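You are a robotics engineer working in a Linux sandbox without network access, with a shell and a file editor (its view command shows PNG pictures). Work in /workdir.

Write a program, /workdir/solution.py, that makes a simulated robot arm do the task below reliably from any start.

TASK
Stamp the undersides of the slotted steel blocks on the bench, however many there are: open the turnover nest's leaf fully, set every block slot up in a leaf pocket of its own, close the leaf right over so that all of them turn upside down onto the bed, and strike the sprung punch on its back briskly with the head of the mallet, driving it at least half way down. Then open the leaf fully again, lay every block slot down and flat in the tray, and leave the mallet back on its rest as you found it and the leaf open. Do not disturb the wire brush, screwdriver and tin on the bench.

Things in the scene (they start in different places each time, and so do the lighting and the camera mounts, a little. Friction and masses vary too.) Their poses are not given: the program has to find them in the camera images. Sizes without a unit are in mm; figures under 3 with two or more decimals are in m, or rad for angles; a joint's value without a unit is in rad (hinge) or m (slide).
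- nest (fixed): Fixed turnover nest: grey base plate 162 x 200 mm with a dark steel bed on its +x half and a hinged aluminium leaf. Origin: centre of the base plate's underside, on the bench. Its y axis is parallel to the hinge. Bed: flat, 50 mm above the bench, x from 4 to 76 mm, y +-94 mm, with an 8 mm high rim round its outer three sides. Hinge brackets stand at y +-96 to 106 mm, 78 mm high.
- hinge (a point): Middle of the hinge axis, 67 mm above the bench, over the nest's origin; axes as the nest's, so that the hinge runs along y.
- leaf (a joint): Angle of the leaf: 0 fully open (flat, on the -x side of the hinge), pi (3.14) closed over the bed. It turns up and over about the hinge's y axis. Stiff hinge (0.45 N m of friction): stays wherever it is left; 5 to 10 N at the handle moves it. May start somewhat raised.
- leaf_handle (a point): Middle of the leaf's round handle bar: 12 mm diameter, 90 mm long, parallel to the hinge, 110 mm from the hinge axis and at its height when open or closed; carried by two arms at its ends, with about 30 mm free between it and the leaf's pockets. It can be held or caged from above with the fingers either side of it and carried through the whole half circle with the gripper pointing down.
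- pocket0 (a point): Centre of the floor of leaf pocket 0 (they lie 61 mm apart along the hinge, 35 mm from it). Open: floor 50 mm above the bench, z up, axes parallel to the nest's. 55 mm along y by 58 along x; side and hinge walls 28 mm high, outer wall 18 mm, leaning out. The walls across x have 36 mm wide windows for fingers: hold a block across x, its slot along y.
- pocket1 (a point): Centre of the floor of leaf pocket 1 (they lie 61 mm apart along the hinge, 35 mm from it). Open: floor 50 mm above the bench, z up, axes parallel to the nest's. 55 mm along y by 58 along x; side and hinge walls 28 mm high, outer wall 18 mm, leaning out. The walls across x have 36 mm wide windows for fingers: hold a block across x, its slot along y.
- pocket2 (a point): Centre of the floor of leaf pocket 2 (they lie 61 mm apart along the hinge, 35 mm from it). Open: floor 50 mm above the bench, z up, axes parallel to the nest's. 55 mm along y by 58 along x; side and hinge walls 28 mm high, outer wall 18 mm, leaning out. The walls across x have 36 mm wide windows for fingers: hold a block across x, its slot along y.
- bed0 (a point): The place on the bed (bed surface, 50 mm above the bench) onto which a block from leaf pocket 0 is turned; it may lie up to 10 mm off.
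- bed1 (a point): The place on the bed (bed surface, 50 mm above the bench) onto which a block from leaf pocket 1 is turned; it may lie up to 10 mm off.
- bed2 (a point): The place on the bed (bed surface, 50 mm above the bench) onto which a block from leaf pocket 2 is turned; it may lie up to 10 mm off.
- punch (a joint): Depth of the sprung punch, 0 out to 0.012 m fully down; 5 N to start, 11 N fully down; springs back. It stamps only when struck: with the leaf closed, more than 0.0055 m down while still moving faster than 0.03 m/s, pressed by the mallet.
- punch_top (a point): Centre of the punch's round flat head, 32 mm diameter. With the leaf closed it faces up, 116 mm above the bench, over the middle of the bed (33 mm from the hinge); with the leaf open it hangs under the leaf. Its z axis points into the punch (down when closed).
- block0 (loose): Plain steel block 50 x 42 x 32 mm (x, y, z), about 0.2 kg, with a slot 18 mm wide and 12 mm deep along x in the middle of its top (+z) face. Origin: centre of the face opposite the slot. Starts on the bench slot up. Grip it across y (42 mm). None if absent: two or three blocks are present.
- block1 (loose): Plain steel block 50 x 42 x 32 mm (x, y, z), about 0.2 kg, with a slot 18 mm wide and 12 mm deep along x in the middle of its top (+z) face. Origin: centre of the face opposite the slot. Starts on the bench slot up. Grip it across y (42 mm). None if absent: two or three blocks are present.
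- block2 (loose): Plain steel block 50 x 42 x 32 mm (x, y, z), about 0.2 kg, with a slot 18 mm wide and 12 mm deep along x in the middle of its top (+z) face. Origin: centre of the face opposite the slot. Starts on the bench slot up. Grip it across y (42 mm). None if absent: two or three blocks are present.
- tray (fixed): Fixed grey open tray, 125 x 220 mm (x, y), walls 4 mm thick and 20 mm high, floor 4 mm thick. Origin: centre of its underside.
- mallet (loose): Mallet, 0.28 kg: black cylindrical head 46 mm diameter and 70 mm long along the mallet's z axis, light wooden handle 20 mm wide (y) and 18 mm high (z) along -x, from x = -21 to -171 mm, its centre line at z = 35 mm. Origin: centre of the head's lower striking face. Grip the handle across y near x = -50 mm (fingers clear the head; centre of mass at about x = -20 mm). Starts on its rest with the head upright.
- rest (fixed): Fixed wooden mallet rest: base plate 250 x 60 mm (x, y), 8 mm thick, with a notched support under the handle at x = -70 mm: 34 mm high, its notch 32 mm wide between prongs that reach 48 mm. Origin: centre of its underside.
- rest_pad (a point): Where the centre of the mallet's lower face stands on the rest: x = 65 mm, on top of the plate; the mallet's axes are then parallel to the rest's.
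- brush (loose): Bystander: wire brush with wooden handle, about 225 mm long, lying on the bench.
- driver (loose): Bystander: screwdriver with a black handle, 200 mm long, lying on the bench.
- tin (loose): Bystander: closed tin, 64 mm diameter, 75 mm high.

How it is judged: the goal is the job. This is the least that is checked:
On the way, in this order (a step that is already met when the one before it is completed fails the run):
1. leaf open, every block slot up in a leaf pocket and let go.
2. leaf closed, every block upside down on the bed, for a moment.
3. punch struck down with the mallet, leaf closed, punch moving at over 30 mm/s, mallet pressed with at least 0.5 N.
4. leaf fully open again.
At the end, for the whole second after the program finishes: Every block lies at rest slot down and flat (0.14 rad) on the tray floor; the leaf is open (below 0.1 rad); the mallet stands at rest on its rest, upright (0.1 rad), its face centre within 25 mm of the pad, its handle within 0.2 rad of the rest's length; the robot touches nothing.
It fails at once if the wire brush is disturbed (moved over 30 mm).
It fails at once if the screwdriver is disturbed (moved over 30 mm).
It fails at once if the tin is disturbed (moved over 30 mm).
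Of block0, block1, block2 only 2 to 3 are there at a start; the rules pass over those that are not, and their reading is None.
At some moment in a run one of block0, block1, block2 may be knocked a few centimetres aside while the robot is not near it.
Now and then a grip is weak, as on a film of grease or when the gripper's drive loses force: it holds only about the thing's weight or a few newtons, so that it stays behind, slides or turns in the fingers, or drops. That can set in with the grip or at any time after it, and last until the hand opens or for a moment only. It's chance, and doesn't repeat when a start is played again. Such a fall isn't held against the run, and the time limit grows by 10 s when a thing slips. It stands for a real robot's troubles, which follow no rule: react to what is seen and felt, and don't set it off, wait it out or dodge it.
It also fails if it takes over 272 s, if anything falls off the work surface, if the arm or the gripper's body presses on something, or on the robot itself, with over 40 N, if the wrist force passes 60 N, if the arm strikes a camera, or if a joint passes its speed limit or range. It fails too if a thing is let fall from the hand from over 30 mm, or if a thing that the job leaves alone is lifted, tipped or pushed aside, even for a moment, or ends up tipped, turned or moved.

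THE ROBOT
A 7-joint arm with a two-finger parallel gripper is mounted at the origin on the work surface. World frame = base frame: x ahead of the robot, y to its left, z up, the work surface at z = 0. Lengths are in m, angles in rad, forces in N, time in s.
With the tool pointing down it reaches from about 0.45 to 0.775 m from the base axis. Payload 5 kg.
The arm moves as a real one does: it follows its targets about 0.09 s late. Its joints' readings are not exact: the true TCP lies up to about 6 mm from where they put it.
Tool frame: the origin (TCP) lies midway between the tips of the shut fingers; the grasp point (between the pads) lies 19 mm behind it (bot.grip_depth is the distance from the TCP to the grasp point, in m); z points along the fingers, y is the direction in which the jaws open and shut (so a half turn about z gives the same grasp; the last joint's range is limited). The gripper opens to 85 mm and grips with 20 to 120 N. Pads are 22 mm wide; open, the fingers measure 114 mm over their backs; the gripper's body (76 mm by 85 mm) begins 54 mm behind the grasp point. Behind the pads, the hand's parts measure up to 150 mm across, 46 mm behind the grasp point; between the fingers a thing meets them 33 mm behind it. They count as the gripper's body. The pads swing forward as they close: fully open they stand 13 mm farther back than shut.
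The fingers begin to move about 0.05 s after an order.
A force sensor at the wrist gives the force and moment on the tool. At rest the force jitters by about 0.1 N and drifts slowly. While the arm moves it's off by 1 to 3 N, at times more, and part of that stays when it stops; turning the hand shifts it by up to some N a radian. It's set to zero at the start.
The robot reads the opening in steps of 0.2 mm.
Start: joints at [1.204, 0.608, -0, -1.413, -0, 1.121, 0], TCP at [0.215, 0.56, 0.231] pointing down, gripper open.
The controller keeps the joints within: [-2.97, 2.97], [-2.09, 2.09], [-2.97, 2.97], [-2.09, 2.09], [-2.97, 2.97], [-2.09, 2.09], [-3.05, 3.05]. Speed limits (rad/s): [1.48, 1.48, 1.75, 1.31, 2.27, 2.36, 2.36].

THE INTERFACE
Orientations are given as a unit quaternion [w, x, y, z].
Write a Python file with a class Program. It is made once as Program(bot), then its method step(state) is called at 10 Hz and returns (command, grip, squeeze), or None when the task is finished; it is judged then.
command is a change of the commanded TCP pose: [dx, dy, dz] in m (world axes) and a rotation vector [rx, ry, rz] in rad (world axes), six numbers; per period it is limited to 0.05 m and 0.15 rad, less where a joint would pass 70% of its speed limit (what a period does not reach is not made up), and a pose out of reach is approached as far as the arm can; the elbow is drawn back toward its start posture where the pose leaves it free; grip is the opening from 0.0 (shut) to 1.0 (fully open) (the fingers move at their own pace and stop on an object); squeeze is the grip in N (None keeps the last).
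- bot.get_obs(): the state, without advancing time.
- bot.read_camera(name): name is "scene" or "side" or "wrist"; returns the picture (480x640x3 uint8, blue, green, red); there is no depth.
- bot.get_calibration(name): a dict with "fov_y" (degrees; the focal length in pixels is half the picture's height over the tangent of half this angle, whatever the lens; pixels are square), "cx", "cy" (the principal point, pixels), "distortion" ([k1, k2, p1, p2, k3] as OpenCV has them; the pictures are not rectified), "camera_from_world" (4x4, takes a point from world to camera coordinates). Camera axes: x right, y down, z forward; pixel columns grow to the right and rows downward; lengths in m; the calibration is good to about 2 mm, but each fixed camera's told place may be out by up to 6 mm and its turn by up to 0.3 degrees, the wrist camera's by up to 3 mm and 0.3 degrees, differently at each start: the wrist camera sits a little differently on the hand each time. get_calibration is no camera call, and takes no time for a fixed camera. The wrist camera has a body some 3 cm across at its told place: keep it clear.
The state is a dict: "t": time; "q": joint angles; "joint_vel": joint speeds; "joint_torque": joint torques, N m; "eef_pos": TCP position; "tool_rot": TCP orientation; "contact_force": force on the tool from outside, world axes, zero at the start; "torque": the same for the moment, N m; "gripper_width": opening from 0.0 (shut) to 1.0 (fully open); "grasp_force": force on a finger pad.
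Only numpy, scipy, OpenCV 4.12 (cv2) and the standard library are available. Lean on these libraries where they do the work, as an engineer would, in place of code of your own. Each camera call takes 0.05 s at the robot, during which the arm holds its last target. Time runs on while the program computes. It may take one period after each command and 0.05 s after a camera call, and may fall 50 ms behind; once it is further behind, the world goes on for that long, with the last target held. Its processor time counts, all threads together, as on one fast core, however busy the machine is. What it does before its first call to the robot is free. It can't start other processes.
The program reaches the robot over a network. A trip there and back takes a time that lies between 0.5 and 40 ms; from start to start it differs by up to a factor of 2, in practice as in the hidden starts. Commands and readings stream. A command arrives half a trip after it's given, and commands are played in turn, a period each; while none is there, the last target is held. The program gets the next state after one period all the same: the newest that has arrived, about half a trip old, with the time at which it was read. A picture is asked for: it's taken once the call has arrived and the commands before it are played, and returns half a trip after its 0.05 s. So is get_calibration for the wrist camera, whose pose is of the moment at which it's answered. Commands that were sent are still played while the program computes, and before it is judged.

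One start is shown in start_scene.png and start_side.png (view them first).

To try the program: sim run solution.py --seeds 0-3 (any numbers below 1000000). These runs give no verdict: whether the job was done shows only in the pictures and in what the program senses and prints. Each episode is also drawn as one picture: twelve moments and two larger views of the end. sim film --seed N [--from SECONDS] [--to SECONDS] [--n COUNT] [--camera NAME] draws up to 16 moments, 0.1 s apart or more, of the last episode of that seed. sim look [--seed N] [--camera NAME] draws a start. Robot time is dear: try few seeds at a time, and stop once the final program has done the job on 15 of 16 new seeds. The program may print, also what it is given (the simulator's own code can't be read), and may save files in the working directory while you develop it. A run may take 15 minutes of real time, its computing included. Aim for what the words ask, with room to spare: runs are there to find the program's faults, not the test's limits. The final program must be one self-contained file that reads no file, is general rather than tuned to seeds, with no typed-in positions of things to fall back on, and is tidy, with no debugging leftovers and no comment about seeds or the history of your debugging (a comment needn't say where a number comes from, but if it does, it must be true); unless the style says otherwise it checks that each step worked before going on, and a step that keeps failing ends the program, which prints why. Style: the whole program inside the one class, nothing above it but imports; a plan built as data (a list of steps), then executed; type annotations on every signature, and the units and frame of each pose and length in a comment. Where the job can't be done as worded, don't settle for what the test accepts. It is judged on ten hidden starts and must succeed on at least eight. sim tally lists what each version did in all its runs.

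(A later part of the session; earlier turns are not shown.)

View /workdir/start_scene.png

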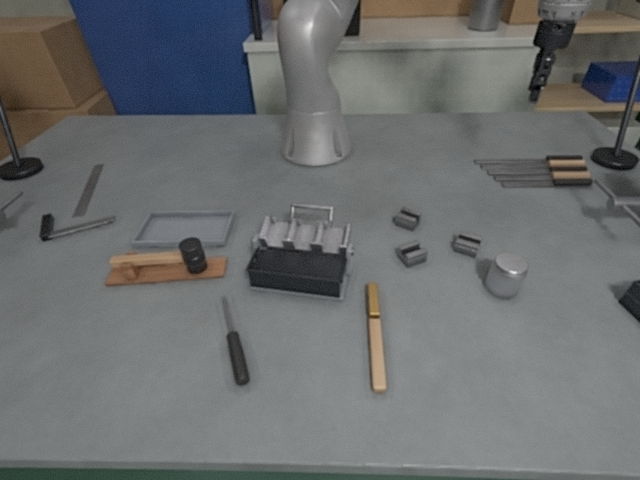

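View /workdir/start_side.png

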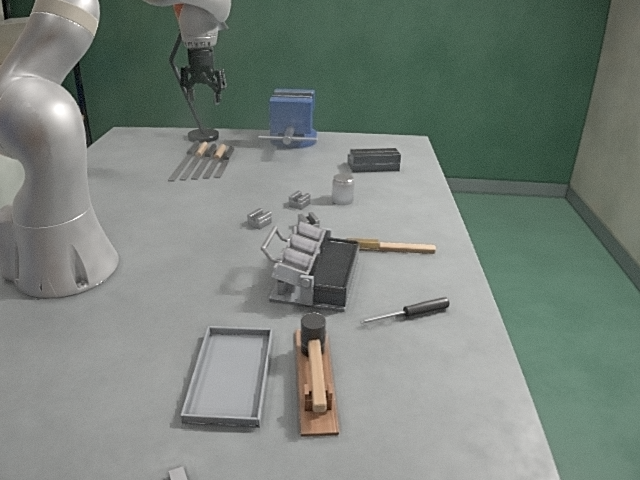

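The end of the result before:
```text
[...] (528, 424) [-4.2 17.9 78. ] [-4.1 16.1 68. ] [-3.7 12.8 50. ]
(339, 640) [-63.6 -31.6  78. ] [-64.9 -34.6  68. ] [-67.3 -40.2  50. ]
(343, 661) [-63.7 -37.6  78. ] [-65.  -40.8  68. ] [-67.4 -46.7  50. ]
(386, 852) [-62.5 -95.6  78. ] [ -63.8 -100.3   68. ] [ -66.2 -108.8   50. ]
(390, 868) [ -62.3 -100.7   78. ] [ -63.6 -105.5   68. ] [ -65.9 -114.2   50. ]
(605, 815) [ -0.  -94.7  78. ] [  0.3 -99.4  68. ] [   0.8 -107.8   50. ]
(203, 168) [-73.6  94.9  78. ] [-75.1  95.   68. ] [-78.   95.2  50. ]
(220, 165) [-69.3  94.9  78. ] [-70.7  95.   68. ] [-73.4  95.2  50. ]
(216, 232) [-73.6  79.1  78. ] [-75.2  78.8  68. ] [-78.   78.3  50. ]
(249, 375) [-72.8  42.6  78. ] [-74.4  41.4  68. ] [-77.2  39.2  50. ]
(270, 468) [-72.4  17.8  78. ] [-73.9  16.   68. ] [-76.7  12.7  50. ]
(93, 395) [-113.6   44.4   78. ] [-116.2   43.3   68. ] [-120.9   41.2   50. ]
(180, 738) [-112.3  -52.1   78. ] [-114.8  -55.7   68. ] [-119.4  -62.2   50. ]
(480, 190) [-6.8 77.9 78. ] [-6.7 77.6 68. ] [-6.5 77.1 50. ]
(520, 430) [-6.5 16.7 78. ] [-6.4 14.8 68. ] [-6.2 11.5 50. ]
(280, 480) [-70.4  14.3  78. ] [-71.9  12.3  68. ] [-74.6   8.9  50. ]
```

```bash
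cd /workdir; cat > show.py <<'E'
import pickle,cv2,numpy as np,glob
from scipy.spatial.transform import Rotation as Ro
np.set_printoptions(precision=4,suppress=True)
rows=[];f=[]
for fn in sorted(glob.glob('data/p2_*')):
    sh,log=pickle.load(open(fn,'rb'))
    n,im,c,st=sh[3]
    T=np.eye(4);T[:3,:3]=Ro.from_quat(st['tool_rot'],scalar_first=True).as_matrix();T[:3,3]=st['eef_pos']
    M=np.linalg.inv(c['camera_from_world']@T); print(fn,M[:3,3],Ro.from_matrix(M[:3,:3]).as_rotvec(),c['cx'],c['cy'],c['fov_y'])
    rows.append(np.hstack([cv2.resize(s[1],(480,360),interpolation=cv2.INTER_AREA) for s in sh[3:]]))
    f.append(cv2.resize(np.hstack([sh[2][1][310:420,70:200],sh[2][1][310:420,440:570]]),None,fx=3,fy=3,interpolation=cv2.INTER_CUBIC))
cv2.imwrite('pics/t.png',np.vstack(rows)); cv2.imwrite('pics/t2.png',np.vstack(f))
E
python3 show.py
```

View /workdir/pics/t.png

View /workdir/pics/t2.png

```text
data/p2_27778.pkl [ 0.0763 -0.0016 -0.143 ] [-0.2365 -0.2351  1.5566] 321.3642130349705 235.283291017261 50.099838826010654
data/p2_49496.pkl [ 0.0763 -0.0016 -0.143 ] [-0.2365 -0.2351  1.5565] 321.3642130349705 235.283291017261 50.099838826010654
data/p2_50916.pkl [ 0.0763 -0.0016 -0.143 ] [-0.2365 -0.2351  1.5566] 321.3642130349705 235.283291017261 50.099838826010654
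data/p2_68646.pkl [ 0.0763 -0.0016 -0.143 ] [-0.2365 -0.2351  1.5566] 321.3642130349705 235.283291017261 50.099838826010654
data/p2_89482.pkl [ 0.0763 -0.0016 -0.143 ] [-0.2365 -0.2351  1.5566] 321.3642130349705 235.283291017261 50.099838826010654
```

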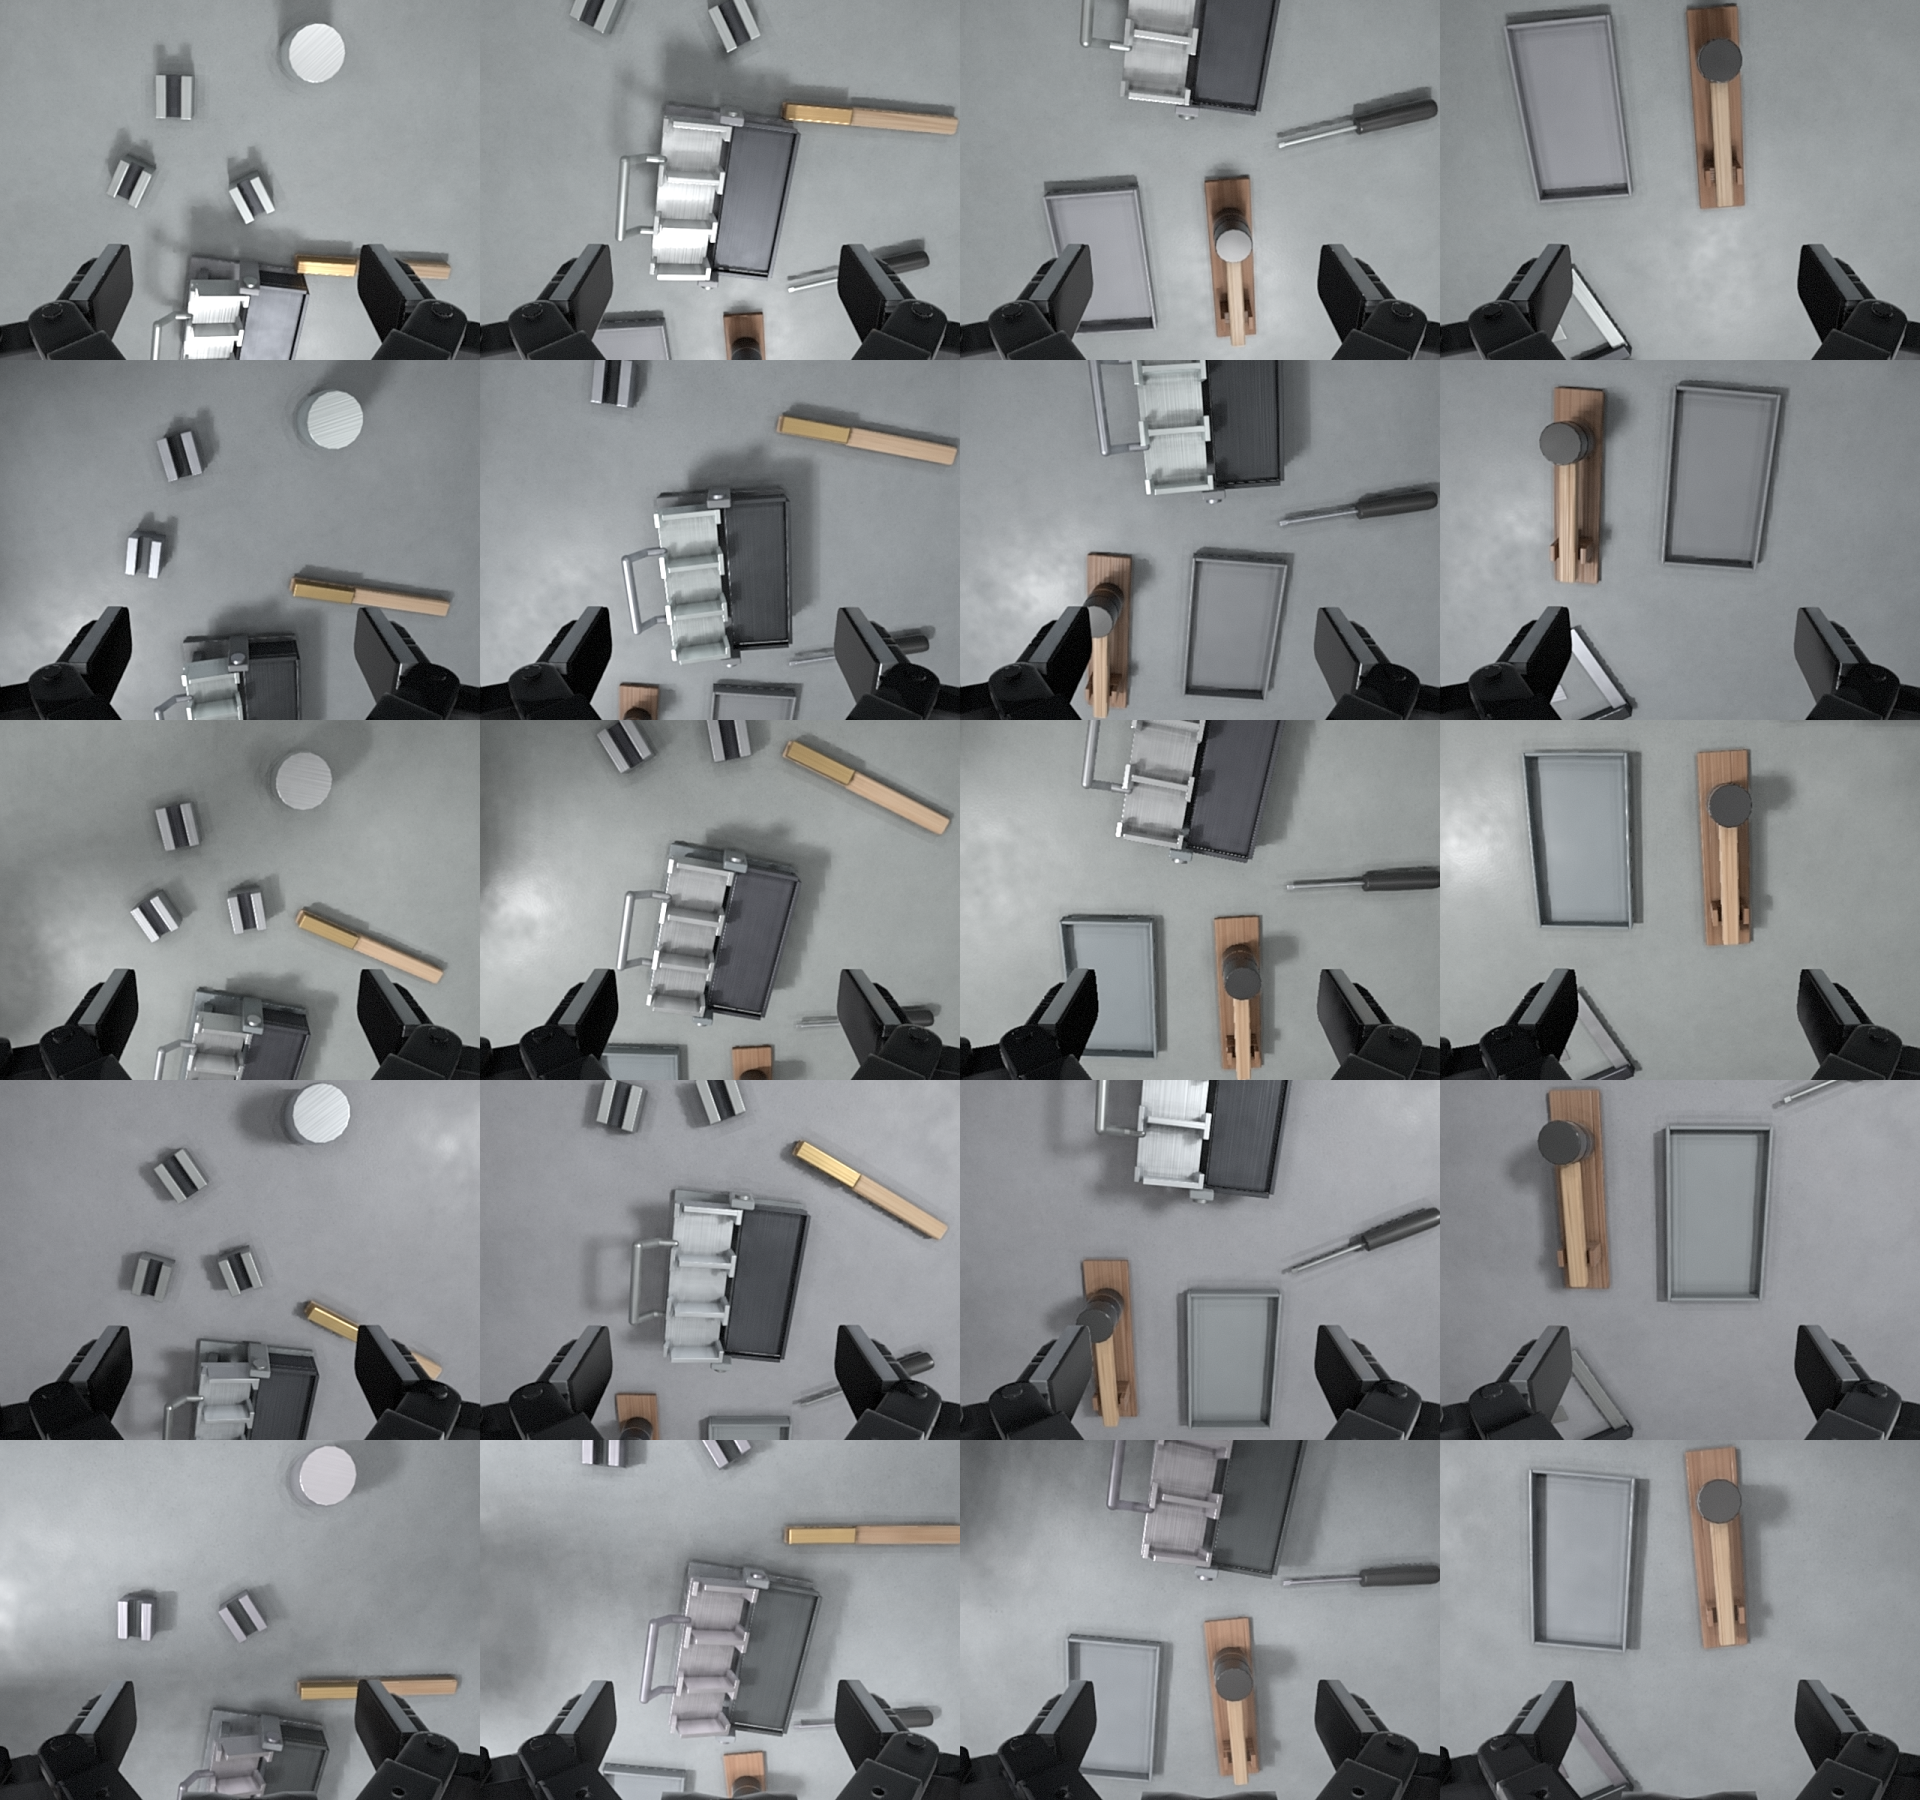

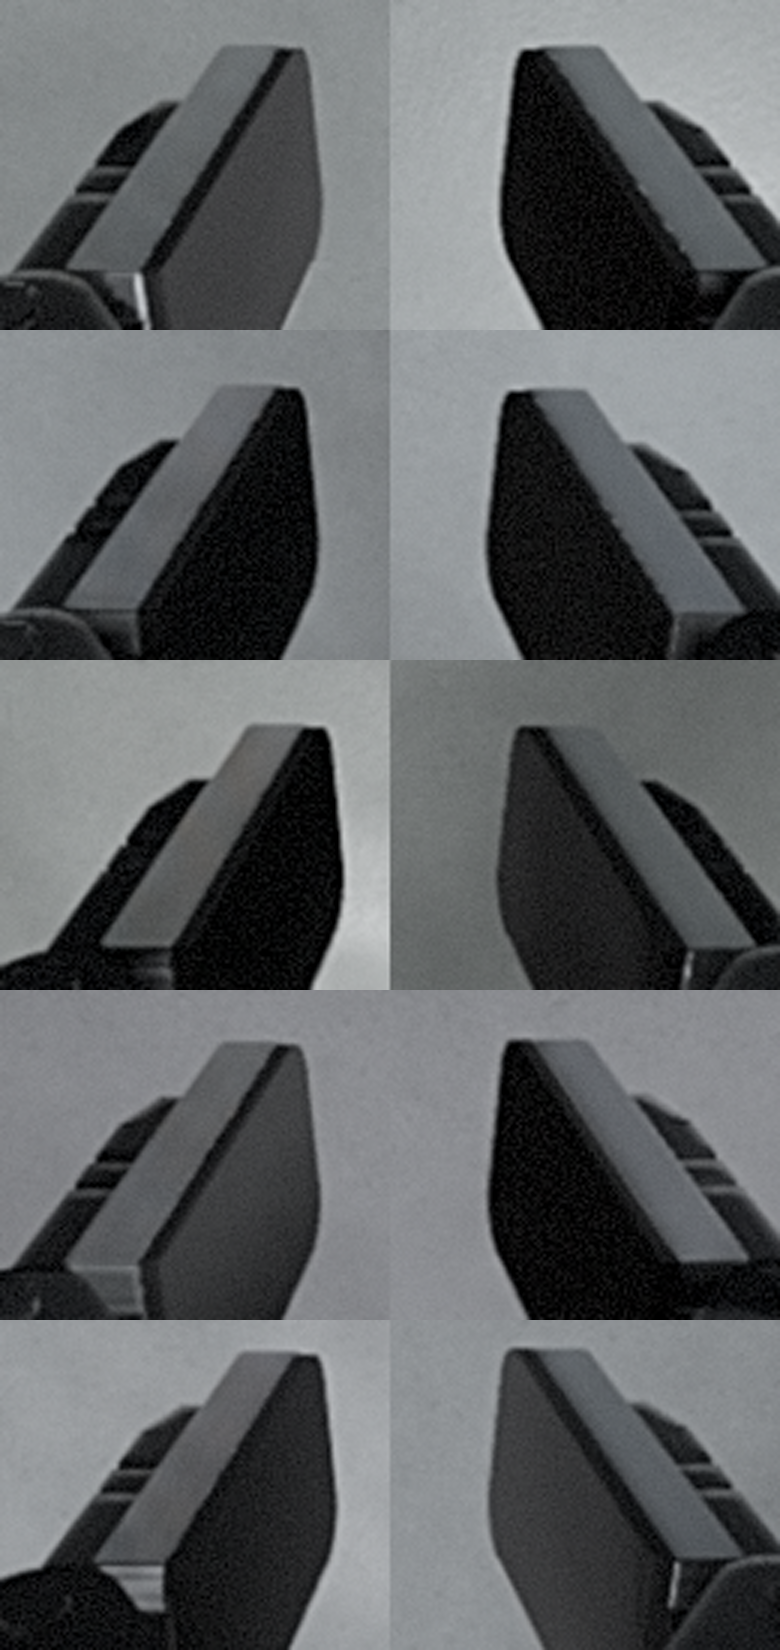

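```bash
cd /workdir; mkdir -p src; cat > src/a_head.py <<'E'
import itertools
from dataclasses import dataclass, replace
from typing import Any, Callable, Generator, NamedTuple, Optional, Sequence

import cv2
import numpy as np
from scipy.ndimage import maximum_filter
from scipy.optimize import least_squares
from scipy.spatial.transform import Rotation


class Program:
    """Stamps the undersides of the slotted blocks with the turnover nest and the mallet.

    Things are found by fitting edge models to the wrist camera's pictures. The job is a list
    of steps (see make_plan), each an action and a check that is made afterwards.

    Lengths are in m, angles in rad, forces in N and times in s unless a comment says mm.
    A pose is a 4x4 matrix that takes points from a thing's own frame to the world frame.
    """

    class Shape(NamedTuple):
        """A rigid edge model; all in m in the frame of its thing."""
        points: np.ndarray    # (n, 3) samples on the edges
        tangents: np.ndarray  # (n, 3) unit direction of the edge at each sample
        radii: np.ndarray     # (n,) signed radius where the edge is a rod's outline, else 0
        boxes: np.ndarray     # (m, 2, 3) low and high corners of the solids that hide edges
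        hinged: bool = False  # turns with the leaf

    @dataclass
    class Thing:
        """An edge model at a pose."""
        shapes: tuple
        pose: np.ndarray      # world from thing, m
        angle: float = 0.0    # leaf angle, rad
        score: float = 0.0    # how well its edges were seen, 0 to 1

    class View(NamedTuple):
        """An undistorted wrist picture."""
        image: np.ndarray     # float BGR, scaled to a standard brightness
        field: np.ndarray     # edge strength and doubled edge angle per pixel
        clear: np.ndarray     # 1 where the fingers don't hide the scene
        matrix: np.ndarray    # 3x4, world (m) to pixels
        eye: np.ndarray       # camera centre, world, m

    HINGE_Z = 0.067           # hinge axis over the nest's origin, m
    CELL = 0.0025             # cell of the search maps, m

E
cat > src/b_models.py <<'E'
    # ------------------------------------------------------------------ geometry and models

    @staticmethod
    def frame(position: Sequence[float] = (0, 0, 0),
              rotvec: Sequence[float] = (0, 0, 0)) -> np.ndarray:
        """Pose from a position (m) and a rotation vector (rad), both in the parent frame."""
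        pose = np.eye(4)
        pose[:3, :3] = cv2.Rodrigues(np.asarray(rotvec, float))[0]
        pose[:3, 3] = position
        return pose

    @staticmethod
    def apply(pose: np.ndarray, points: Any) -> np.ndarray:
        """Points (m) of a pose's own frame in its parent frame."""
        return np.asarray(points) @ pose[:3, :3].T + pose[:3, 3]

    @staticmethod
    def yaw_of(pose: np.ndarray) -> float:
        """Heading of a pose's x axis in its parent frame, rad."""
        return float(np.arctan2(pose[1, 0], pose[0, 0]))

    def make_shape(self, step: float, boxes: Sequence, rods: Sequence = (), discs: Sequence = (),
                   hiders: Sequence = (), hinged: bool = False) -> Shape:
        """Samples edges every `step`. All arguments are in mm in the thing's frame.

        boxes, hiders: (x0, x1, y0, y1, z0, z1); hiders only hide edges and have none.
        rods: (start, end, radius). discs: level circles (x, y, z, radius).
        """
        solids = np.sort(np.reshape(np.array([*boxes, *hiders], float), (-1, 3, 2)))
        solids = solids.transpose(0, 2, 1)
        signs = np.array(list(itertools.product((-1, 1), repeat=2)))
        rows = []
        for (low, high), axis in itertools.product(solids[:len(boxes)], range(3)):
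            across = [k for k in range(3) if k != axis]
            count = max(1, round((high - low)[axis] / step))
            for sign, share in itertools.product(signs, (np.arange(count) + 0.5) / count):
                point = low + share * (high - low)
                point[across] = np.where(sign > 0, high[across], low[across])
                around = np.tile(point, (4, 1))
                around[:, across] += 0.3 * signs
                inside = (around[:, None] > solids[:, 0]) & (around[:, None] < solids[:, 1])
                if inside.all(2).any(1).sum() % 2:  # a real corner, not a flush joint
                    rows.append([*point, *np.eye(3)[axis], 0])
        for start, end, radius in rods:
            span = np.subtract(end, start)
            count = round(np.linalg.norm(span) / step)
            for share, side in itertools.product((np.arange(count) + 0.5) / count, (-1, 1)):
                rows.append([*(start + share * span), *span / np.linalg.norm(span), side * radius])
        for x, y, z, radius in discs:
            for a in np.linspace(0, 2 * np.pi, round(2 * np.pi * radius / step), endpoint=False):
                rows.append([x + radius * np.cos(a), y + radius * np.sin(a), z,
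                             -np.sin(a), np.cos(a), 0, 0])
        table = np.array(rows)
        return self.Shape(table[:, :3] / 1000, table[:, 3:6], table[:, 6] / 1000, solids / 1000,
                          hinged)

    def make_models(self) -> dict[str, tuple]:
        """Edge models, written in mm, each in its thing's frame (the leaf: nest frame, open).

        A block's frame has its origin at the middle of the block; the pads' is the tool frame.
        """
        sides = (-1, 1)
        base = self.make_shape(8, [
            (4, 76, -94, 94, 6, 50), (76, 81, -94, 94, 6, 58),
            *[(4, 76, 94 * s, 99 * s, 6, 58) for s in sides],
            *[(-12, 12, 97 * s, 106 * s, 6, 78) for s in sides]])
        leaf = self.make_shape(6, [
            (-68, -6, -94, 94, 44, 50),
            *[(-64, -6, y0 * s, y1 * s, 50, 78) for y0, y1 in ((27.5, 33.5), (88.5, 94))
              for s in sides],
            *[(-6, -2, y0 * s, y1 * s, 50, 78) for y0, y1 in ((18, 43), (79, 94)) for s in sides]],
            rods=[((-110, -42, 67), (-110, 42, 67), 6)], hinged=True)
        block = self.make_shape(4, [(-25, 25, -21, 21, -16, 4),
                                    *[(-25, 25, 9 * s, 21 * s, 4, 16) for s in sides]])
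        tray = self.make_shape(10, [
            (-58.5, 58.5, -106, 106, 0, 4),
            *[(58.5 * s, 62.5 * s, -110, 110, 0, 20) for s in sides],
            *[(-58.5, 58.5, 106 * s, 110 * s, 0, 20) for s in sides]])
        mallet = self.make_shape(5, [(-171, -23, -10, 10, 26, 44)], discs=[(0, 0, 70, 23)],
                                 hiders=[(-23, 23, -12, 12, 0, 69), (-17, 17, -17, 17, 0, 69)])
        rest = self.make_shape(8, [(-125, 125, -30, 30, 0, 8)])
        pads = self.make_shape(2, [(-11, 11, 42.5 * s, 50 * s, -50.5, -13) for s in sides])
        return {"nest": (base, leaf), "base": (base,), "block": (block,), "tray": (tray,),
                "mallet": (mallet,), "rest": (rest,), "pads": (pads,)}

    def leaf_turn(self, angle: float) -> np.ndarray:
        """Takes points of the open leaf to where they are at `angle`; nest frame, m."""
        return self.frame((0, 0, self.HINGE_Z), (0, angle, 0)) @ self.frame((0, 0, -self.HINGE_Z))

    def parts(self, thing: Thing) -> list[tuple[Shape, np.ndarray]]:
        """A thing's shapes, each with its world pose."""
        return [(shape, thing.pose @ self.leaf_turn(thing.angle) if shape.hinged else thing.pose)
                for shape in thing.shapes]

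E
cat > src/c_vision.py <<'E'
    # ------------------------------------------------------------------ vision

    def make_view(self, picture: np.ndarray, calibration: dict, tool: np.ndarray,
                  opening: float) -> View:
        """Prepares a wrist picture; `tool` is the TCP's world pose, `opening` in m."""
        focal = picture.shape[0] / 2 / np.tan(np.radians(calibration["fov_y"]) / 2)
        lens = np.array([[focal, 0, calibration["cx"]], [0, focal, calibration["cy"]], [0, 0, 1]])
        image = cv2.undistort(picture, lens, np.asarray(calibration["distortion"]))
        image = cv2.GaussianBlur(image.astype(np.float32), (0, 0), 0.8)
        image *= 128 / max(float(np.median(image[::8, ::8])), 40)
        camera = calibration["camera_from_world"] @ self.frame(tool[:3, :3] @ self.mount_error)
        matrix = lens @ camera[:3]
        clear = np.zeros(picture.shape[:2], np.uint8)
        clear[3:-3, 3:-3] = 1
        half, tip = opening / 2, 0.002 - self.pad_retreat(opening)
        for side in (-1, 1):  # the pad and the links behind it, tool frame, m
            for spans in (((-0.013, 0.013), (half - 0.001, half + 0.011), (tip - 0.042, tip)),
                          ((-0.02, 0.02), (half - 0.003, 0.075), (-0.085, tip - 0.036)),
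                          ((-0.01, 0.01), (half, half + 0.018), (tip - 0.042, tip - 0.012))):
                corners = np.array(list(itertools.product(*spans))) * (1, side, 1)
                pixels = self.project(matrix, self.apply(tool, corners))
                cv2.fillConvexPoly(clear, cv2.convexHull(pixels.astype(np.int32)), 0)
        return self.View(image, self.edge_field(image), clear, matrix, np.linalg.inv(camera)[:3, 3])

    @staticmethod
    def pad_retreat(opening: float) -> float:
        """How far the finger tips stand behind the TCP at an opening, both in m."""
        return float(np.interp(opening, (0, 0.02, 0.042, 0.06, 0.085),
                               (0, 0.0008, 0.003, 0.006, 0.013)))

    @staticmethod
    def project(matrix: np.ndarray, points: np.ndarray) -> np.ndarray:
        """Pixels of world points (m)."""
        scaled = points @ matrix[:, :3].T + matrix[:, 3]
        return scaled[..., :2] / scaled[..., 2:]

    @staticmethod
    def edge_field(image: np.ndarray) -> np.ndarray:
        """Per pixel (cos, sin) of twice the gradient's angle, fading to 0 where edges are faint."""
        dx = cv2.Sobel(image, cv2.CV_32F, 1, 0, scale=1 / 8)
        dy = cv2.Sobel(image, cv2.CV_32F, 0, 1, scale=1 / 8)
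        mean = np.full((1, 3), 1 / 3, np.float32)
        xx, yy, xy = (cv2.transform(product, mean) for product in (dx * dx, dy * dy, dx * dy))
        total = xx + yy + 9.0
        return cv2.merge([(xx - yy) / total, 2 * xy / total])

    def visible_edges(self, thing: Thing, view: View,
                      others: Sequence[Thing] = ()) -> tuple[np.ndarray, ...]:
        """Edge samples in sight: world points (m), pixels, pixel normals, and which are hinged."""
        points, tangents, hinged = [], [], []
        for shape, pose in self.parts(thing):
            axis, along = self.apply(pose, shape.points), shape.tangents @ pose[:3, :3].T
            outward = np.cross(along, axis - view.eye)
            outward /= np.linalg.norm(outward, axis=1, keepdims=True) + 1e-9
            points.append(axis + outward * shape.radii[:, None])
            tangents.append(along)
            hinged.append(np.full(len(axis), shape.hinged))
        points, tangents, hinged = map(np.concatenate, (points, tangents, hinged))
        pixels = self.project(view.matrix, points)
        along = self.project(view.matrix, points + 0.001 * tangents) - pixels
        length = np.linalg.norm(along, axis=1) + 1e-9
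        keep = (self.sample(view.clear, pixels[None])[0] > 0) & (length > 0.45 * length.max())
        for shape, pose in itertools.chain(*map(self.parts, (thing, *others))):
            inverse = np.linalg.inv(pose)
            start = self.apply(inverse, points[keep])
            ray = self.apply(inverse, view.eye) - start + 1e-12
            walls = shape.boxes + np.array([[0.0002], [-0.0002]])
            low, high = ((walls[None, :, k] - start[:, None]) / ray[:, None] for k in (0, 1))
            enter, leave = np.minimum(low, high).max(2), np.maximum(low, high).min(2)
            keep[keep] = ~(leave > np.maximum(enter, 0)).any(1)
        normals = along[:, ::-1] * (-1, 1) / length[:, None]
        return points[keep], pixels[keep], normals[keep], hinged[keep]

    @staticmethod
    def sample(image: np.ndarray, pixels: np.ndarray) -> np.ndarray:
        """An image's values at a (rows, columns, 2) array of pixels; 0 outside it."""
        return cv2.remap(image, pixels.astype(np.float32), None, cv2.INTER_LINEAR)

    def edge_support(self, view: View, pixels: np.ndarray, normals: np.ndarray) -> np.ndarray:
        """Per sample, -1 to 1: whether the picture has an edge there that runs the right way."""
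        if not len(pixels):
            return np.zeros(0)
        field = self.sample(view.field, pixels[None])[0]
        return (field[:, 0] * (normals[:, 0] ** 2 - normals[:, 1] ** 2)
                + field[:, 1] * 2 * normals[:, 0] * normals[:, 1])

    def score(self, thing: Thing, views: Sequence[View], others: Sequence[Thing] = ()) -> float:
        """Mean edge support of a thing, marked down when little of it is in sight."""
        support = np.concatenate([
            self.edge_support(view, *self.visible_edges(thing, view, others)[1:3])
            for view in views])
        return float(support.sum() / max(len(support),
                                         0.25 * sum(len(s.points) for s in thing.shapes)))

    def match_edges(self, view: View, pixels: np.ndarray, normals: np.ndarray,
                    reach: float) -> tuple[np.ndarray, np.ndarray]:
        """Offset (pixels along the normal) and weight of the likeliest edge near each sample."""
        offsets = np.arange(-reach - 1, reach + 1.1, 0.5)
        line = pixels[:, None] + offsets[None, :, None] * normals[:, None]
        along = normals[:, None, ::-1] * (-1, 1)
        profile = sum(self.sample(view.image, line + k * along) for k in (-1.5, 0, 1.5)) / 3
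        slope = np.sqrt(((profile[:, 2:] - profile[:, :-2]) ** 2).mean(2))
        before, middle, after = slope[:, :-2], slope[:, 1:-1], slope[:, 2:]
        strength = np.where((middle > before) & (middle >= after) & (middle > 1.5),
                            middle / (middle + 8), 0)
        best = (np.arange(len(pixels)),
                (strength * np.exp(-0.8 * (offsets[2:-2] / reach) ** 2)).argmax(1))
        bend = np.minimum((before - 2 * middle + after)[best], -1e-6)
        shift = np.clip(0.25 * (before - after)[best] / bend, -0.25, 0.25)
        return offsets[2:-2][best[1]] + shift, strength[best]

    def fit(self, thing: Thing, views: Sequence[View], spread: Sequence[float],
            reaches: Sequence[float] = (5, 3, 2), others: Sequence[Thing] = ()) -> Thing:
        """Pulls a thing onto the pictures' edges, searching `reaches` pixels in turn.

        spread: how far it may be off in x, y, z (world, m), about x, y, z (world, rad) and in
        the leaf angle (rad); 0 holds that coordinate.
        """
        spread = np.asarray(spread, float)
        free = np.flatnonzero(spread)
        first, total = thing, np.zeros(7)

        def residuals(step: np.ndarray, slopes: np.ndarray, errors: np.ndarray) -> np.ndarray:
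            return np.r_[slopes @ step - errors, step + total[free] / spread[free]]

        def jacobian(step: np.ndarray, slopes: np.ndarray, errors: np.ndarray) -> np.ndarray:
            return np.vstack([slopes, np.eye(len(step))])

        for reach in reaches:
            slopes, errors = [], []
            hinge = self.apply(thing.pose, (0, 0, self.HINGE_Z))
            for view in views:
                points, pixels, normals, hinged = self.visible_edges(thing, view, others)
                if len(points) < 6:
                    continue
                offset, weight = self.match_edges(view, pixels, normals, reach)
                depth = points @ view.matrix[2, :3] + view.matrix[2, 3]
                pull = (normals @ view.matrix[:2, :3] - (normals * pixels).sum(1)[:, None]
                        * view.matrix[2, :3]) / depth[:, None]
                swing = np.cross(points - hinge, pull) @ thing.pose[:3, 1] * hinged
                rows = np.c_[pull, np.cross(points - thing.pose[:3, 3], pull), swing]
                weight = 3 * weight / reach
                slopes.append((rows * spread)[:, free] * weight[:, None])
                errors.append(offset * weight)
            if not slopes:
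                break
            step = least_squares(residuals, np.zeros(len(free)), jacobian, loss="cauchy",
                                 args=(np.vstack(slopes), np.concatenate(errors)), max_nfev=6).x
            total[free] += step * spread[free]
            pose = self.frame(first.pose[:3, 3] + total[:3], total[3:6])
            pose[:3, :3] = pose[:3, :3] @ first.pose[:3, :3]
            thing = replace(first, pose=pose, angle=first.angle + total[6])
        return replace(thing, score=self.score(thing, views, others))

    def search(self, template: Thing, views: Sequence[View], centre: Sequence[float],
               half_size: Sequence[float], yaws: np.ndarray, count: int) -> list[Thing]:
        """The `count` best places for a thing, found by sliding its level edges over the scene.

        template: the thing over the world's origin, at its height and tilt. It is turned by
        `yaws` (rad) and moved within `half_size` of `centre` (world x, y; m).
        """
        overhead = self.View(*views[0][:2], np.ones((9, 9), np.uint8),
                             np.array([[1.0, 0, 0, 4], [0, -1, 0, 4], [0, 0, 0, 1]]),
                             np.array([0, 0, 0.6]))
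        points, _, normals, _ = self.visible_edges(template, overhead)
        levels, level_of, members = np.unique(np.round(points[:, 2], 3), return_inverse=True,
                                              return_counts=True)
        used = np.flatnonzero(members[level_of] >= 10)
        used = used[::max(1, len(used) // 70)]
        margin = int(np.abs(np.linalg.norm(points[:, :2], axis=1)).max() / self.CELL) + 2
        inner = 2 * np.round(np.asarray(half_size) / self.CELL).astype(int) + 1
        corner = np.asarray(centre[:2]) - (inner // 2 + margin) * self.CELL
        maps = {level: self.plan_field(views, corner, inner + 2 * margin, levels[level])
                for level in set(level_of[used])}
        doubled = -2 * np.arctan2(normals[:, 1], normals[:, 0])
        best = np.full(inner[::-1], -np.inf, np.float32)
        best_yaw = np.zeros(inner[::-1])
        for yaw in yaws:
            cells = np.round(self.apply(self.frame(rotvec=(0, 0, yaw)), points)[:, :2]
                             / self.CELL).astype(int) + margin
            bins = np.round((doubled + 2 * yaw) / (2 * np.pi) * 16).astype(int) % 16
            votes = np.zeros_like(best)
            for k in used:
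                x, y = cells[k]
                votes += maps[level_of[k]][bins[k], y:y + inner[1], x:x + inner[0]]
            best_yaw[votes > best] = yaw
            best = np.maximum(best, votes)
        peaks = np.argwhere(best == maximum_filter(best, 7))
        peaks = peaks[np.argsort(-best[tuple(peaks.T)])[:count]]
        return [replace(template, score=float(best[y, x]) / len(used), pose=self.frame(
            (*(corner + (np.array([x, y]) + margin) * self.CELL), 0),
            (0, 0, best_yaw[y, x])) @ template.pose) for y, x in peaks]

    def plan_field(self, views: Sequence[View], corner: np.ndarray, size: np.ndarray,
                   height: float) -> np.ndarray:
        """Edge support for 16 directions on the level plane at `height` (world, m).

        The map has `size` cells along x and y, the first at `corner` (world x, y; m).
        """
        fine = self.CELL / 2
        origin = corner - fine / 2
        plane = np.array([[fine, 0, origin[0]], [0, fine, origin[1]], [0, 0, height], [0, 0, 1]])
        total, seen = 0.0, 0.0
        for view in views:
            warp = (view.matrix @ plane, tuple(int(n) for n in 2 * size))
            flags = cv2.INTER_LINEAR | cv2.WARP_INVERSE_MAP
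            clear = cv2.erode(cv2.warpPerspective(view.clear, *warp, flags=flags), None)
            field = self.edge_field(cv2.warpPerspective(view.image, *warp, flags=flags))
            total, seen = total + field * clear[..., None], seen + clear.astype(np.float32)
        field = cv2.resize(total / np.maximum(seen, 1)[..., None], tuple(int(n) for n in size),
                           interpolation=cv2.INTER_AREA)
        angles = np.arange(16, dtype=np.float32) * np.float32(2 * np.pi / 16)
        return np.cos(angles)[:, None, None] * field[..., 0] \
            + np.sin(angles)[:, None, None] * field[..., 1]

E
cat > off.py <<'E'
import pickle,cv2,numpy as np,glob,time
from scipy.spatial.transform import Rotation as Ro
from dataclasses import replace
np.set_printoptions(precision=4,suppress=True,linewidth=200)
cv2.setNumThreads(1)
ns={}
src=''.join(open(f).read() for f in sorted(glob.glob('src/[a-y]_*.py')))
open('/tmp/sol_off.py','w').write(src)
import sys; sys.path.insert(0,'/tmp'); from sol_off import Program
def mk():
    P=Program.__new__(Program); P.mount_error=np.zeros(3); P.models=P.make_models(); return P
def tool(st):
    T=np.eye(4);T[:3,:3]=Ro.from_quat(st['tool_rot'],scalar_first=True).as_matrix();T[:3,3]=st['eef_pos'];return T
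def view(P,s): return P.make_view(s[1],s[2],tool(s[3]),s[3]['gripper_width']*.085)
def draw(P,v,things,sc=2,others=()):
    im=cv2.resize(np.clip(v.image*(0.75+.25*v.clear[...,None]),0,255).astype(np.uint8),None,fx=sc,fy=sc,interpolation=cv2.INTER_CUBIC)
    for t in things:
        _,px,n,_=P.visible_edges(t,v,others); s=P.edge_support(v,px,n)
        for p,q in zip(px,s): cv2.circle(im,tuple(np.round(((p+.5)*sc-.5)*16).astype(int)),18,(0,255,0) if q>.4 else (0,0,255),-1,cv2.LINE_AA,4)
    return im
E
cat > t1.py <<'E'
from off import *
ims=[];pi=[]
for fn in sorted(glob.glob('data/p2_*')):
    sh,log=pickle.load(open(fn,'rb')); P=mk(); M=P.models
    es=[]
    for s in sh[2:]:
        v=view(P,s); v=v._replace(clear=np.ones_like(v.clear)); T=tool(s[3])
        f=P.fit(P.Thing(M['pads'],T),[v],(.003,)*3+(0,)*4,(14,10,6,3,2)); es.append(T[:3,:3].T@(f.pose[:3,3]-T[:3,3])); print(es[-1]*1e3,round(f.score,2),end=';')
    print(); pi.append(draw(P,v,[f],3)[950:,200:1750])
    P.mount_error=np.median(es,0)
    t=time.time(); vs=[view(P,s) for s in sh[3:]]; print('views',time.time()-t)
    out=[]
    for name,z,yaws,n in (('base',0,np.arange(0,6.28,.05),3),('tray',0,np.arange(0,3.14,.04),3),('rest',0,np.arange(0,3.14,.04),3),('mallet',0.008,np.arange(0,6.28,.05),3),('block',.016,np.arange(0,3.14,.13),6)):
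        t=time.time(); c=P.search(P.Thing(M[name],P.frame((0,0,z))),vs,(.58,0),(.25,.5),yaws,n); t1=time.time()
        fs=[P.fit(x,vs,(.005,.005,.003,0,0,.1,0)) for x in c]
        print(name,round(t1-t,2),round(time.time()-t1,2),[(round(a.score,2),round(b.score,2),(b.pose[:3,3]*1e3).round().tolist(),round(P.yaw_of(b.pose),2)) for a,b in zip(c,fs)])
        if name=='base':
            b=max(fs,key=lambda x:x.score); c=[replace(b,shapes=M['nest'],angle=a) for a in np.arange(0,3.15,.04)]
            t=time.time(); sc=[P.score(x,vs[1:2]) for x in c]; b=P.fit(c[np.argmax(sc)],vs[1:2],(.005,.005,.003,0,0,.1,.1)); print(' leaf',b.angle,b.score,b.pose[:3,3],time.time()-t); out.append(b)
        elif name=='block': out+=fs[:3]
        else: out.append(fs[0])
    ims.append(np.hstack([draw(P,vs[k],out,2)[:760,250:950] for k in (0,1,3)]))
cv2.imwrite('pics/t.png',np.vstack(ims[:3])); cv2.imwrite('pics/t2.png',np.vstack(pi[:3]))
E
OMP_NUM_THREADS=1 python3 t1.py
```

```text
[ 1.7891  0.0148 -3.9383] 0.41;[ 2.1233  0.3016 -3.4295] 0.41;[ 2.0162  0.3447 -3.4728] 0.38;[ 2.0513  0.3109 -3.4261] 0.36;[ 2.1356  0.3282 -3.2107] 0.37;
views 0.040869712829589844
base 0.61 0.03 [(0.64, 0.69, [566.0, 39.0, 3.0], -0.13), (0.52, 0.41, [647.0, 24.0, -4.0], 3.0), (0.4, 0.38, [584.0, -255.0, 19.0], -3.06)]
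 leaf 0.16345905442247347 0.6164622073873097 [0.5669 0.0396 0.0029] 0.11002445220947266
tray 0.31 0.03 [(0.72, 0.73, [433.0, -283.0, 2.0], 0.08), (0.4, 0.39, [710.0, 17.0, 0.0], 3.04), (0.36, 0.34, [437.0, -340.0, 0.0], 0.08)]
rest 0.19 0.02 [(0.71, 0.79, [613.0, -284.0, 3.0], 1.65), (0.55, 0.67, [610.0, -259.0, 8.0], 1.65), (0.53, 0.6, [613.0, -295.0, 8.0], 1.65)]
mallet 0.41 0.02 [(0.69, 0.74, [608.0, -219.0, 7.0], 1.65), (0.51, 0.6, [624.0, -413.0, 7.0], -1.49), (0.51, 0.5, [672.0, 141.0, 7.0], 3.08)]
block 0.14 0.04 [(0.74, 0.81, [489.0, 370.0, 15.0], 1.52), (0.67, 0.77, [583.0, 243.0, 21.0], 2.04), (0.61, 0.78, [428.0, 263.0, 18.0], 1.1), (0.46, 0.37, [503.0, 368.0, 15.0], 1.38), (0.46, 0.36, [616.0, -335.0, 21.0], 1.69), (0.46, 0.48, [617.0, -339.0, 41.0], 1.69)]
[ 1.0725 -0.7599 -2.7436] 0.32;[ 0.9864 -0.795  -3.0132] 0.36;[-0.1452 -0.5511 -3.6677] 0.41;[ 0.2098 -0.6885 -2.5362] 0.46;[ 0.853  -0.8208 -2.6787] 0.36;
views 0.031234025955200195
base 0.56 0.03 [(0.53, 0.54, [574.0, 19.0, 1.0], 0.07), (0.43, 0.39, [653.0, 22.0, 3.0], -3.04), (0.4, 0.33, [559.0, -293.0, 5.0], 3.06)]
 leaf 3.100434793120282 0.532773229349687 [0.5734 0.0204 0.005 ] 0.10564112663269043
tray 0.31 0.03 [(0.68, 0.7, [613.0, -293.0, 2.0], 3.07), (0.38, 0.31, [496.0, -289.0, -5.0], 3.12), (0.36, 0.35, [626.0, -240.0, -3.0], 3.07)]
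rest 0.18 0.02 [(0.58, 0.62, [440.0, -306.0, -0.0], 1.52), (0.47, 0.47, [435.0, -322.0, -11.0], 1.52), (0.46, 0.45, [437.0, -344.0, 1.0], 1.49)]
mallet 0.41 0.02 [(0.66, 0.7, [439.0, -241.0, -2.0], 1.48), (0.53, 0.64, [417.0, -440.0, -16.0], -1.66), (0.49, 0.85, [404.0, -446.0, 10.0], 2.06)]
block 0.14 0.03 [(0.73, 0.69, [445.0, 245.0, 17.0], 1.41), (0.7, 0.74, [497.0, 371.0, 15.0], 1.82), (0.5, 0.39, [508.0, 375.0, 16.0], 1.81), (0.47, 0.44, [457.0, 245.0, 13.0], 1.43), (0.47, 0.4, [748.0, 180.0, 26.0], 2.99), (0.46, 0.25, [428.0, -324.0, 13.0], 1.51)]
[-0.591   0.973  -1.1289] 0.31;[-0.5512  1.0347 -1.1981] 0.32;[-0.707   1.0096 -1.0134] 0.36;[-0.6359  1.0335 -0.9768] 0.36;[-0.8825  1.0377 -0.7734] 0.36;
views 0.02692723274230957
base 0.58 0.03 [(0.52, 0.52, [564.0, 9.0, -5.0], -0.19), (0.41, 0.36, [644.0, 3.0, 3.0], 2.95), (0.38, 0.35, [489.0, 32.0, -3.0], -0.23)]
 leaf 0.10097133810844358 0.572643070323202 [0.5643 0.0149 0.0024] 0.1116030216217041
tray 0.31 0.03 [(0.67, 0.67, [441.0, -294.0, -0.0], 3.13), (0.6, 0.55, [456.0, -293.0, -0.0], 3.13), (0.33, 0.28, [578.0, -285.0, -0.0], 3.13)]
rest 0.19 0.02 [(0.57, 0.59, [625.0, -307.0, 0.0], 1.65), (0.42, 0.43, [628.0, -343.0, 4.0], 1.65), (0.41, 0.4, [623.0, -288.0, -4.0], 1.64)]
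mallet 0.42 0.02 [(0.66, 0.78, [619.0, -240.0, 10.0], 1.63), (0.51, 0.64, [630.0, -436.0, 20.0], -1.51), (0.49, 0.56, [615.0, -217.0, 19.0], 1.64)]
block 0.14 0.04 [(0.69, 0.86, [575.0, 253.0, 21.0], 1.76), (0.68, 0.74, [492.0, 361.0, 16.0], 1.77), (0.67, 0.78, [458.0, 245.0, 19.0], 2.1), (0.52, 0.44, [467.0, 254.0, 19.0], 2.1), (0.49, 0.43, [504.0, 362.0, 16.0], 1.75), (0.47, 0.36, [670.0, 230.0, 17.0], 2.73)]
[ 1.3219 -0.4889 -2.7297] 0.43;[ 1.4495 -0.531  -2.4042] 0.36;[ 1.3694 -0.4757 -2.7664] 0.43;[ 1.3637 -0.4429 -2.0916] 0.41;[ 1.3646 -0.4964 -2.4073] 0.43;
views 0.025801658630371094
base 0.57 0.03 [(0.54, 0.62, [580.0, 37.0, 5.0], -0.12), (0.44, 0.39, [576.0, -305.0, 3.0], -0.0), (0.44, 0.39, [662.0, 27.0, 4.0], 3.02)]
 leaf 0.2554781246690375 0.5656964357418203 [0.5795 0.0381 0.0064] 0.1078953742980957
tray 0.3 0.03 [(0.68, 0.71, [617.0, -311.0, 2.0], 0.0), (0.35, 0.25, [497.0, -312.0, -5.0], 0.0), (0.34, 0.21, [476.0, -308.0, -4.0], 0.04)]
rest 0.18 0.02 [(0.59, 0.59, [446.0, -285.0, 1.0], 1.6), (0.57, 0.56, [505.0, -300.0, -10.0], 1.57), (0.45, 0.44, [506.0, -227.0, 4.0], 1.58)]
mallet 0.4 0.02 [(0.69, 0.73, [442.0, -220.0, 6.0], 1.57), (0.55, 0.54, [688.0, 177.0, -2.0], 2.66), (0.54, 0.6, [439.0, -415.0, -1.0], -1.57)]
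block 0.14 0.03 [(0.7, 0.83, [568.0, 251.0, 20.0], 1.92), (0.68, 0.79, [497.0, 371.0, 14.0], 2.16), (0.65, 0.77, [455.0, 241.0, 18.0], 1.27), (0.57, 0.52, [508.0, 378.0, 15.0], 2.16), (0.54, 0.51, [483.0, 362.0, 14.0], 2.16), (0.49, 0.31, [778.0, 137.0, -28.0], 2.65)]
[1.5594 0.1894 0.5843] 0.34;[2.0638 0.3622 0.1781] 0.31;[2.0547 0.3394 0.1725] 0.3;[2.0677 0.3586 0.1998] 0.27;[1.9777 0.3328 0.2792] 0.28;
views 0.025086641311645508
base 0.58 0.03 [(0.5, 0.45, [592.0, 19.0, 1.0], -0.17), (0.37, 0.34, [671.0, 1.0, 3.0], 2.96), (0.36, 0.25, [489.0, -293.0, -0.0], 3.05)]
 leaf 2.7806623146350904 0.45628192729442585 [ 0.5924  0.0185 -0.0006] 0.10929608345031738
tray 0.32 0.03 [(0.67, 0.75, [442.0, -297.0, 2.0], 3.05), (0.53, 0.57, [460.0, -296.0, 6.0], 3.05), (0.38, 0.36, [439.0, -322.0, -1.0], 3.05)]
rest 0.2 0.02 [(0.56, 0.59, [615.0, -285.0, -0.0], 1.68), (0.43, 0.35, [550.0, -323.0, -2.0], 1.48), (0.4, 0.36, [553.0, -287.0, -1.0], 1.49)]
mallet 0.44 0.02 [(0.65, 0.81, [608.0, -219.0, 8.0], 1.67), (0.52, 0.58, [627.0, -401.0, 9.0], -1.47), (0.49, 0.37, [412.0, -186.0, 7.0], 1.48)]
block 0.15 0.03 [(0.7, 0.8, [571.0, 269.0, 20.0], 2.13), (0.68, 0.71, [434.0, 266.0, 19.0], 1.48), (0.49, 0.24, [762.0, 163.0, 19.0], 0.01), (0.47, 0.4, [581.0, 277.0, 10.0], 2.23), (0.44, 0.38, [555.0, 260.0, 16.0], 2.13), (0.44, 0.48, [596.0, 284.0, 18.0], 2.12)]
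```

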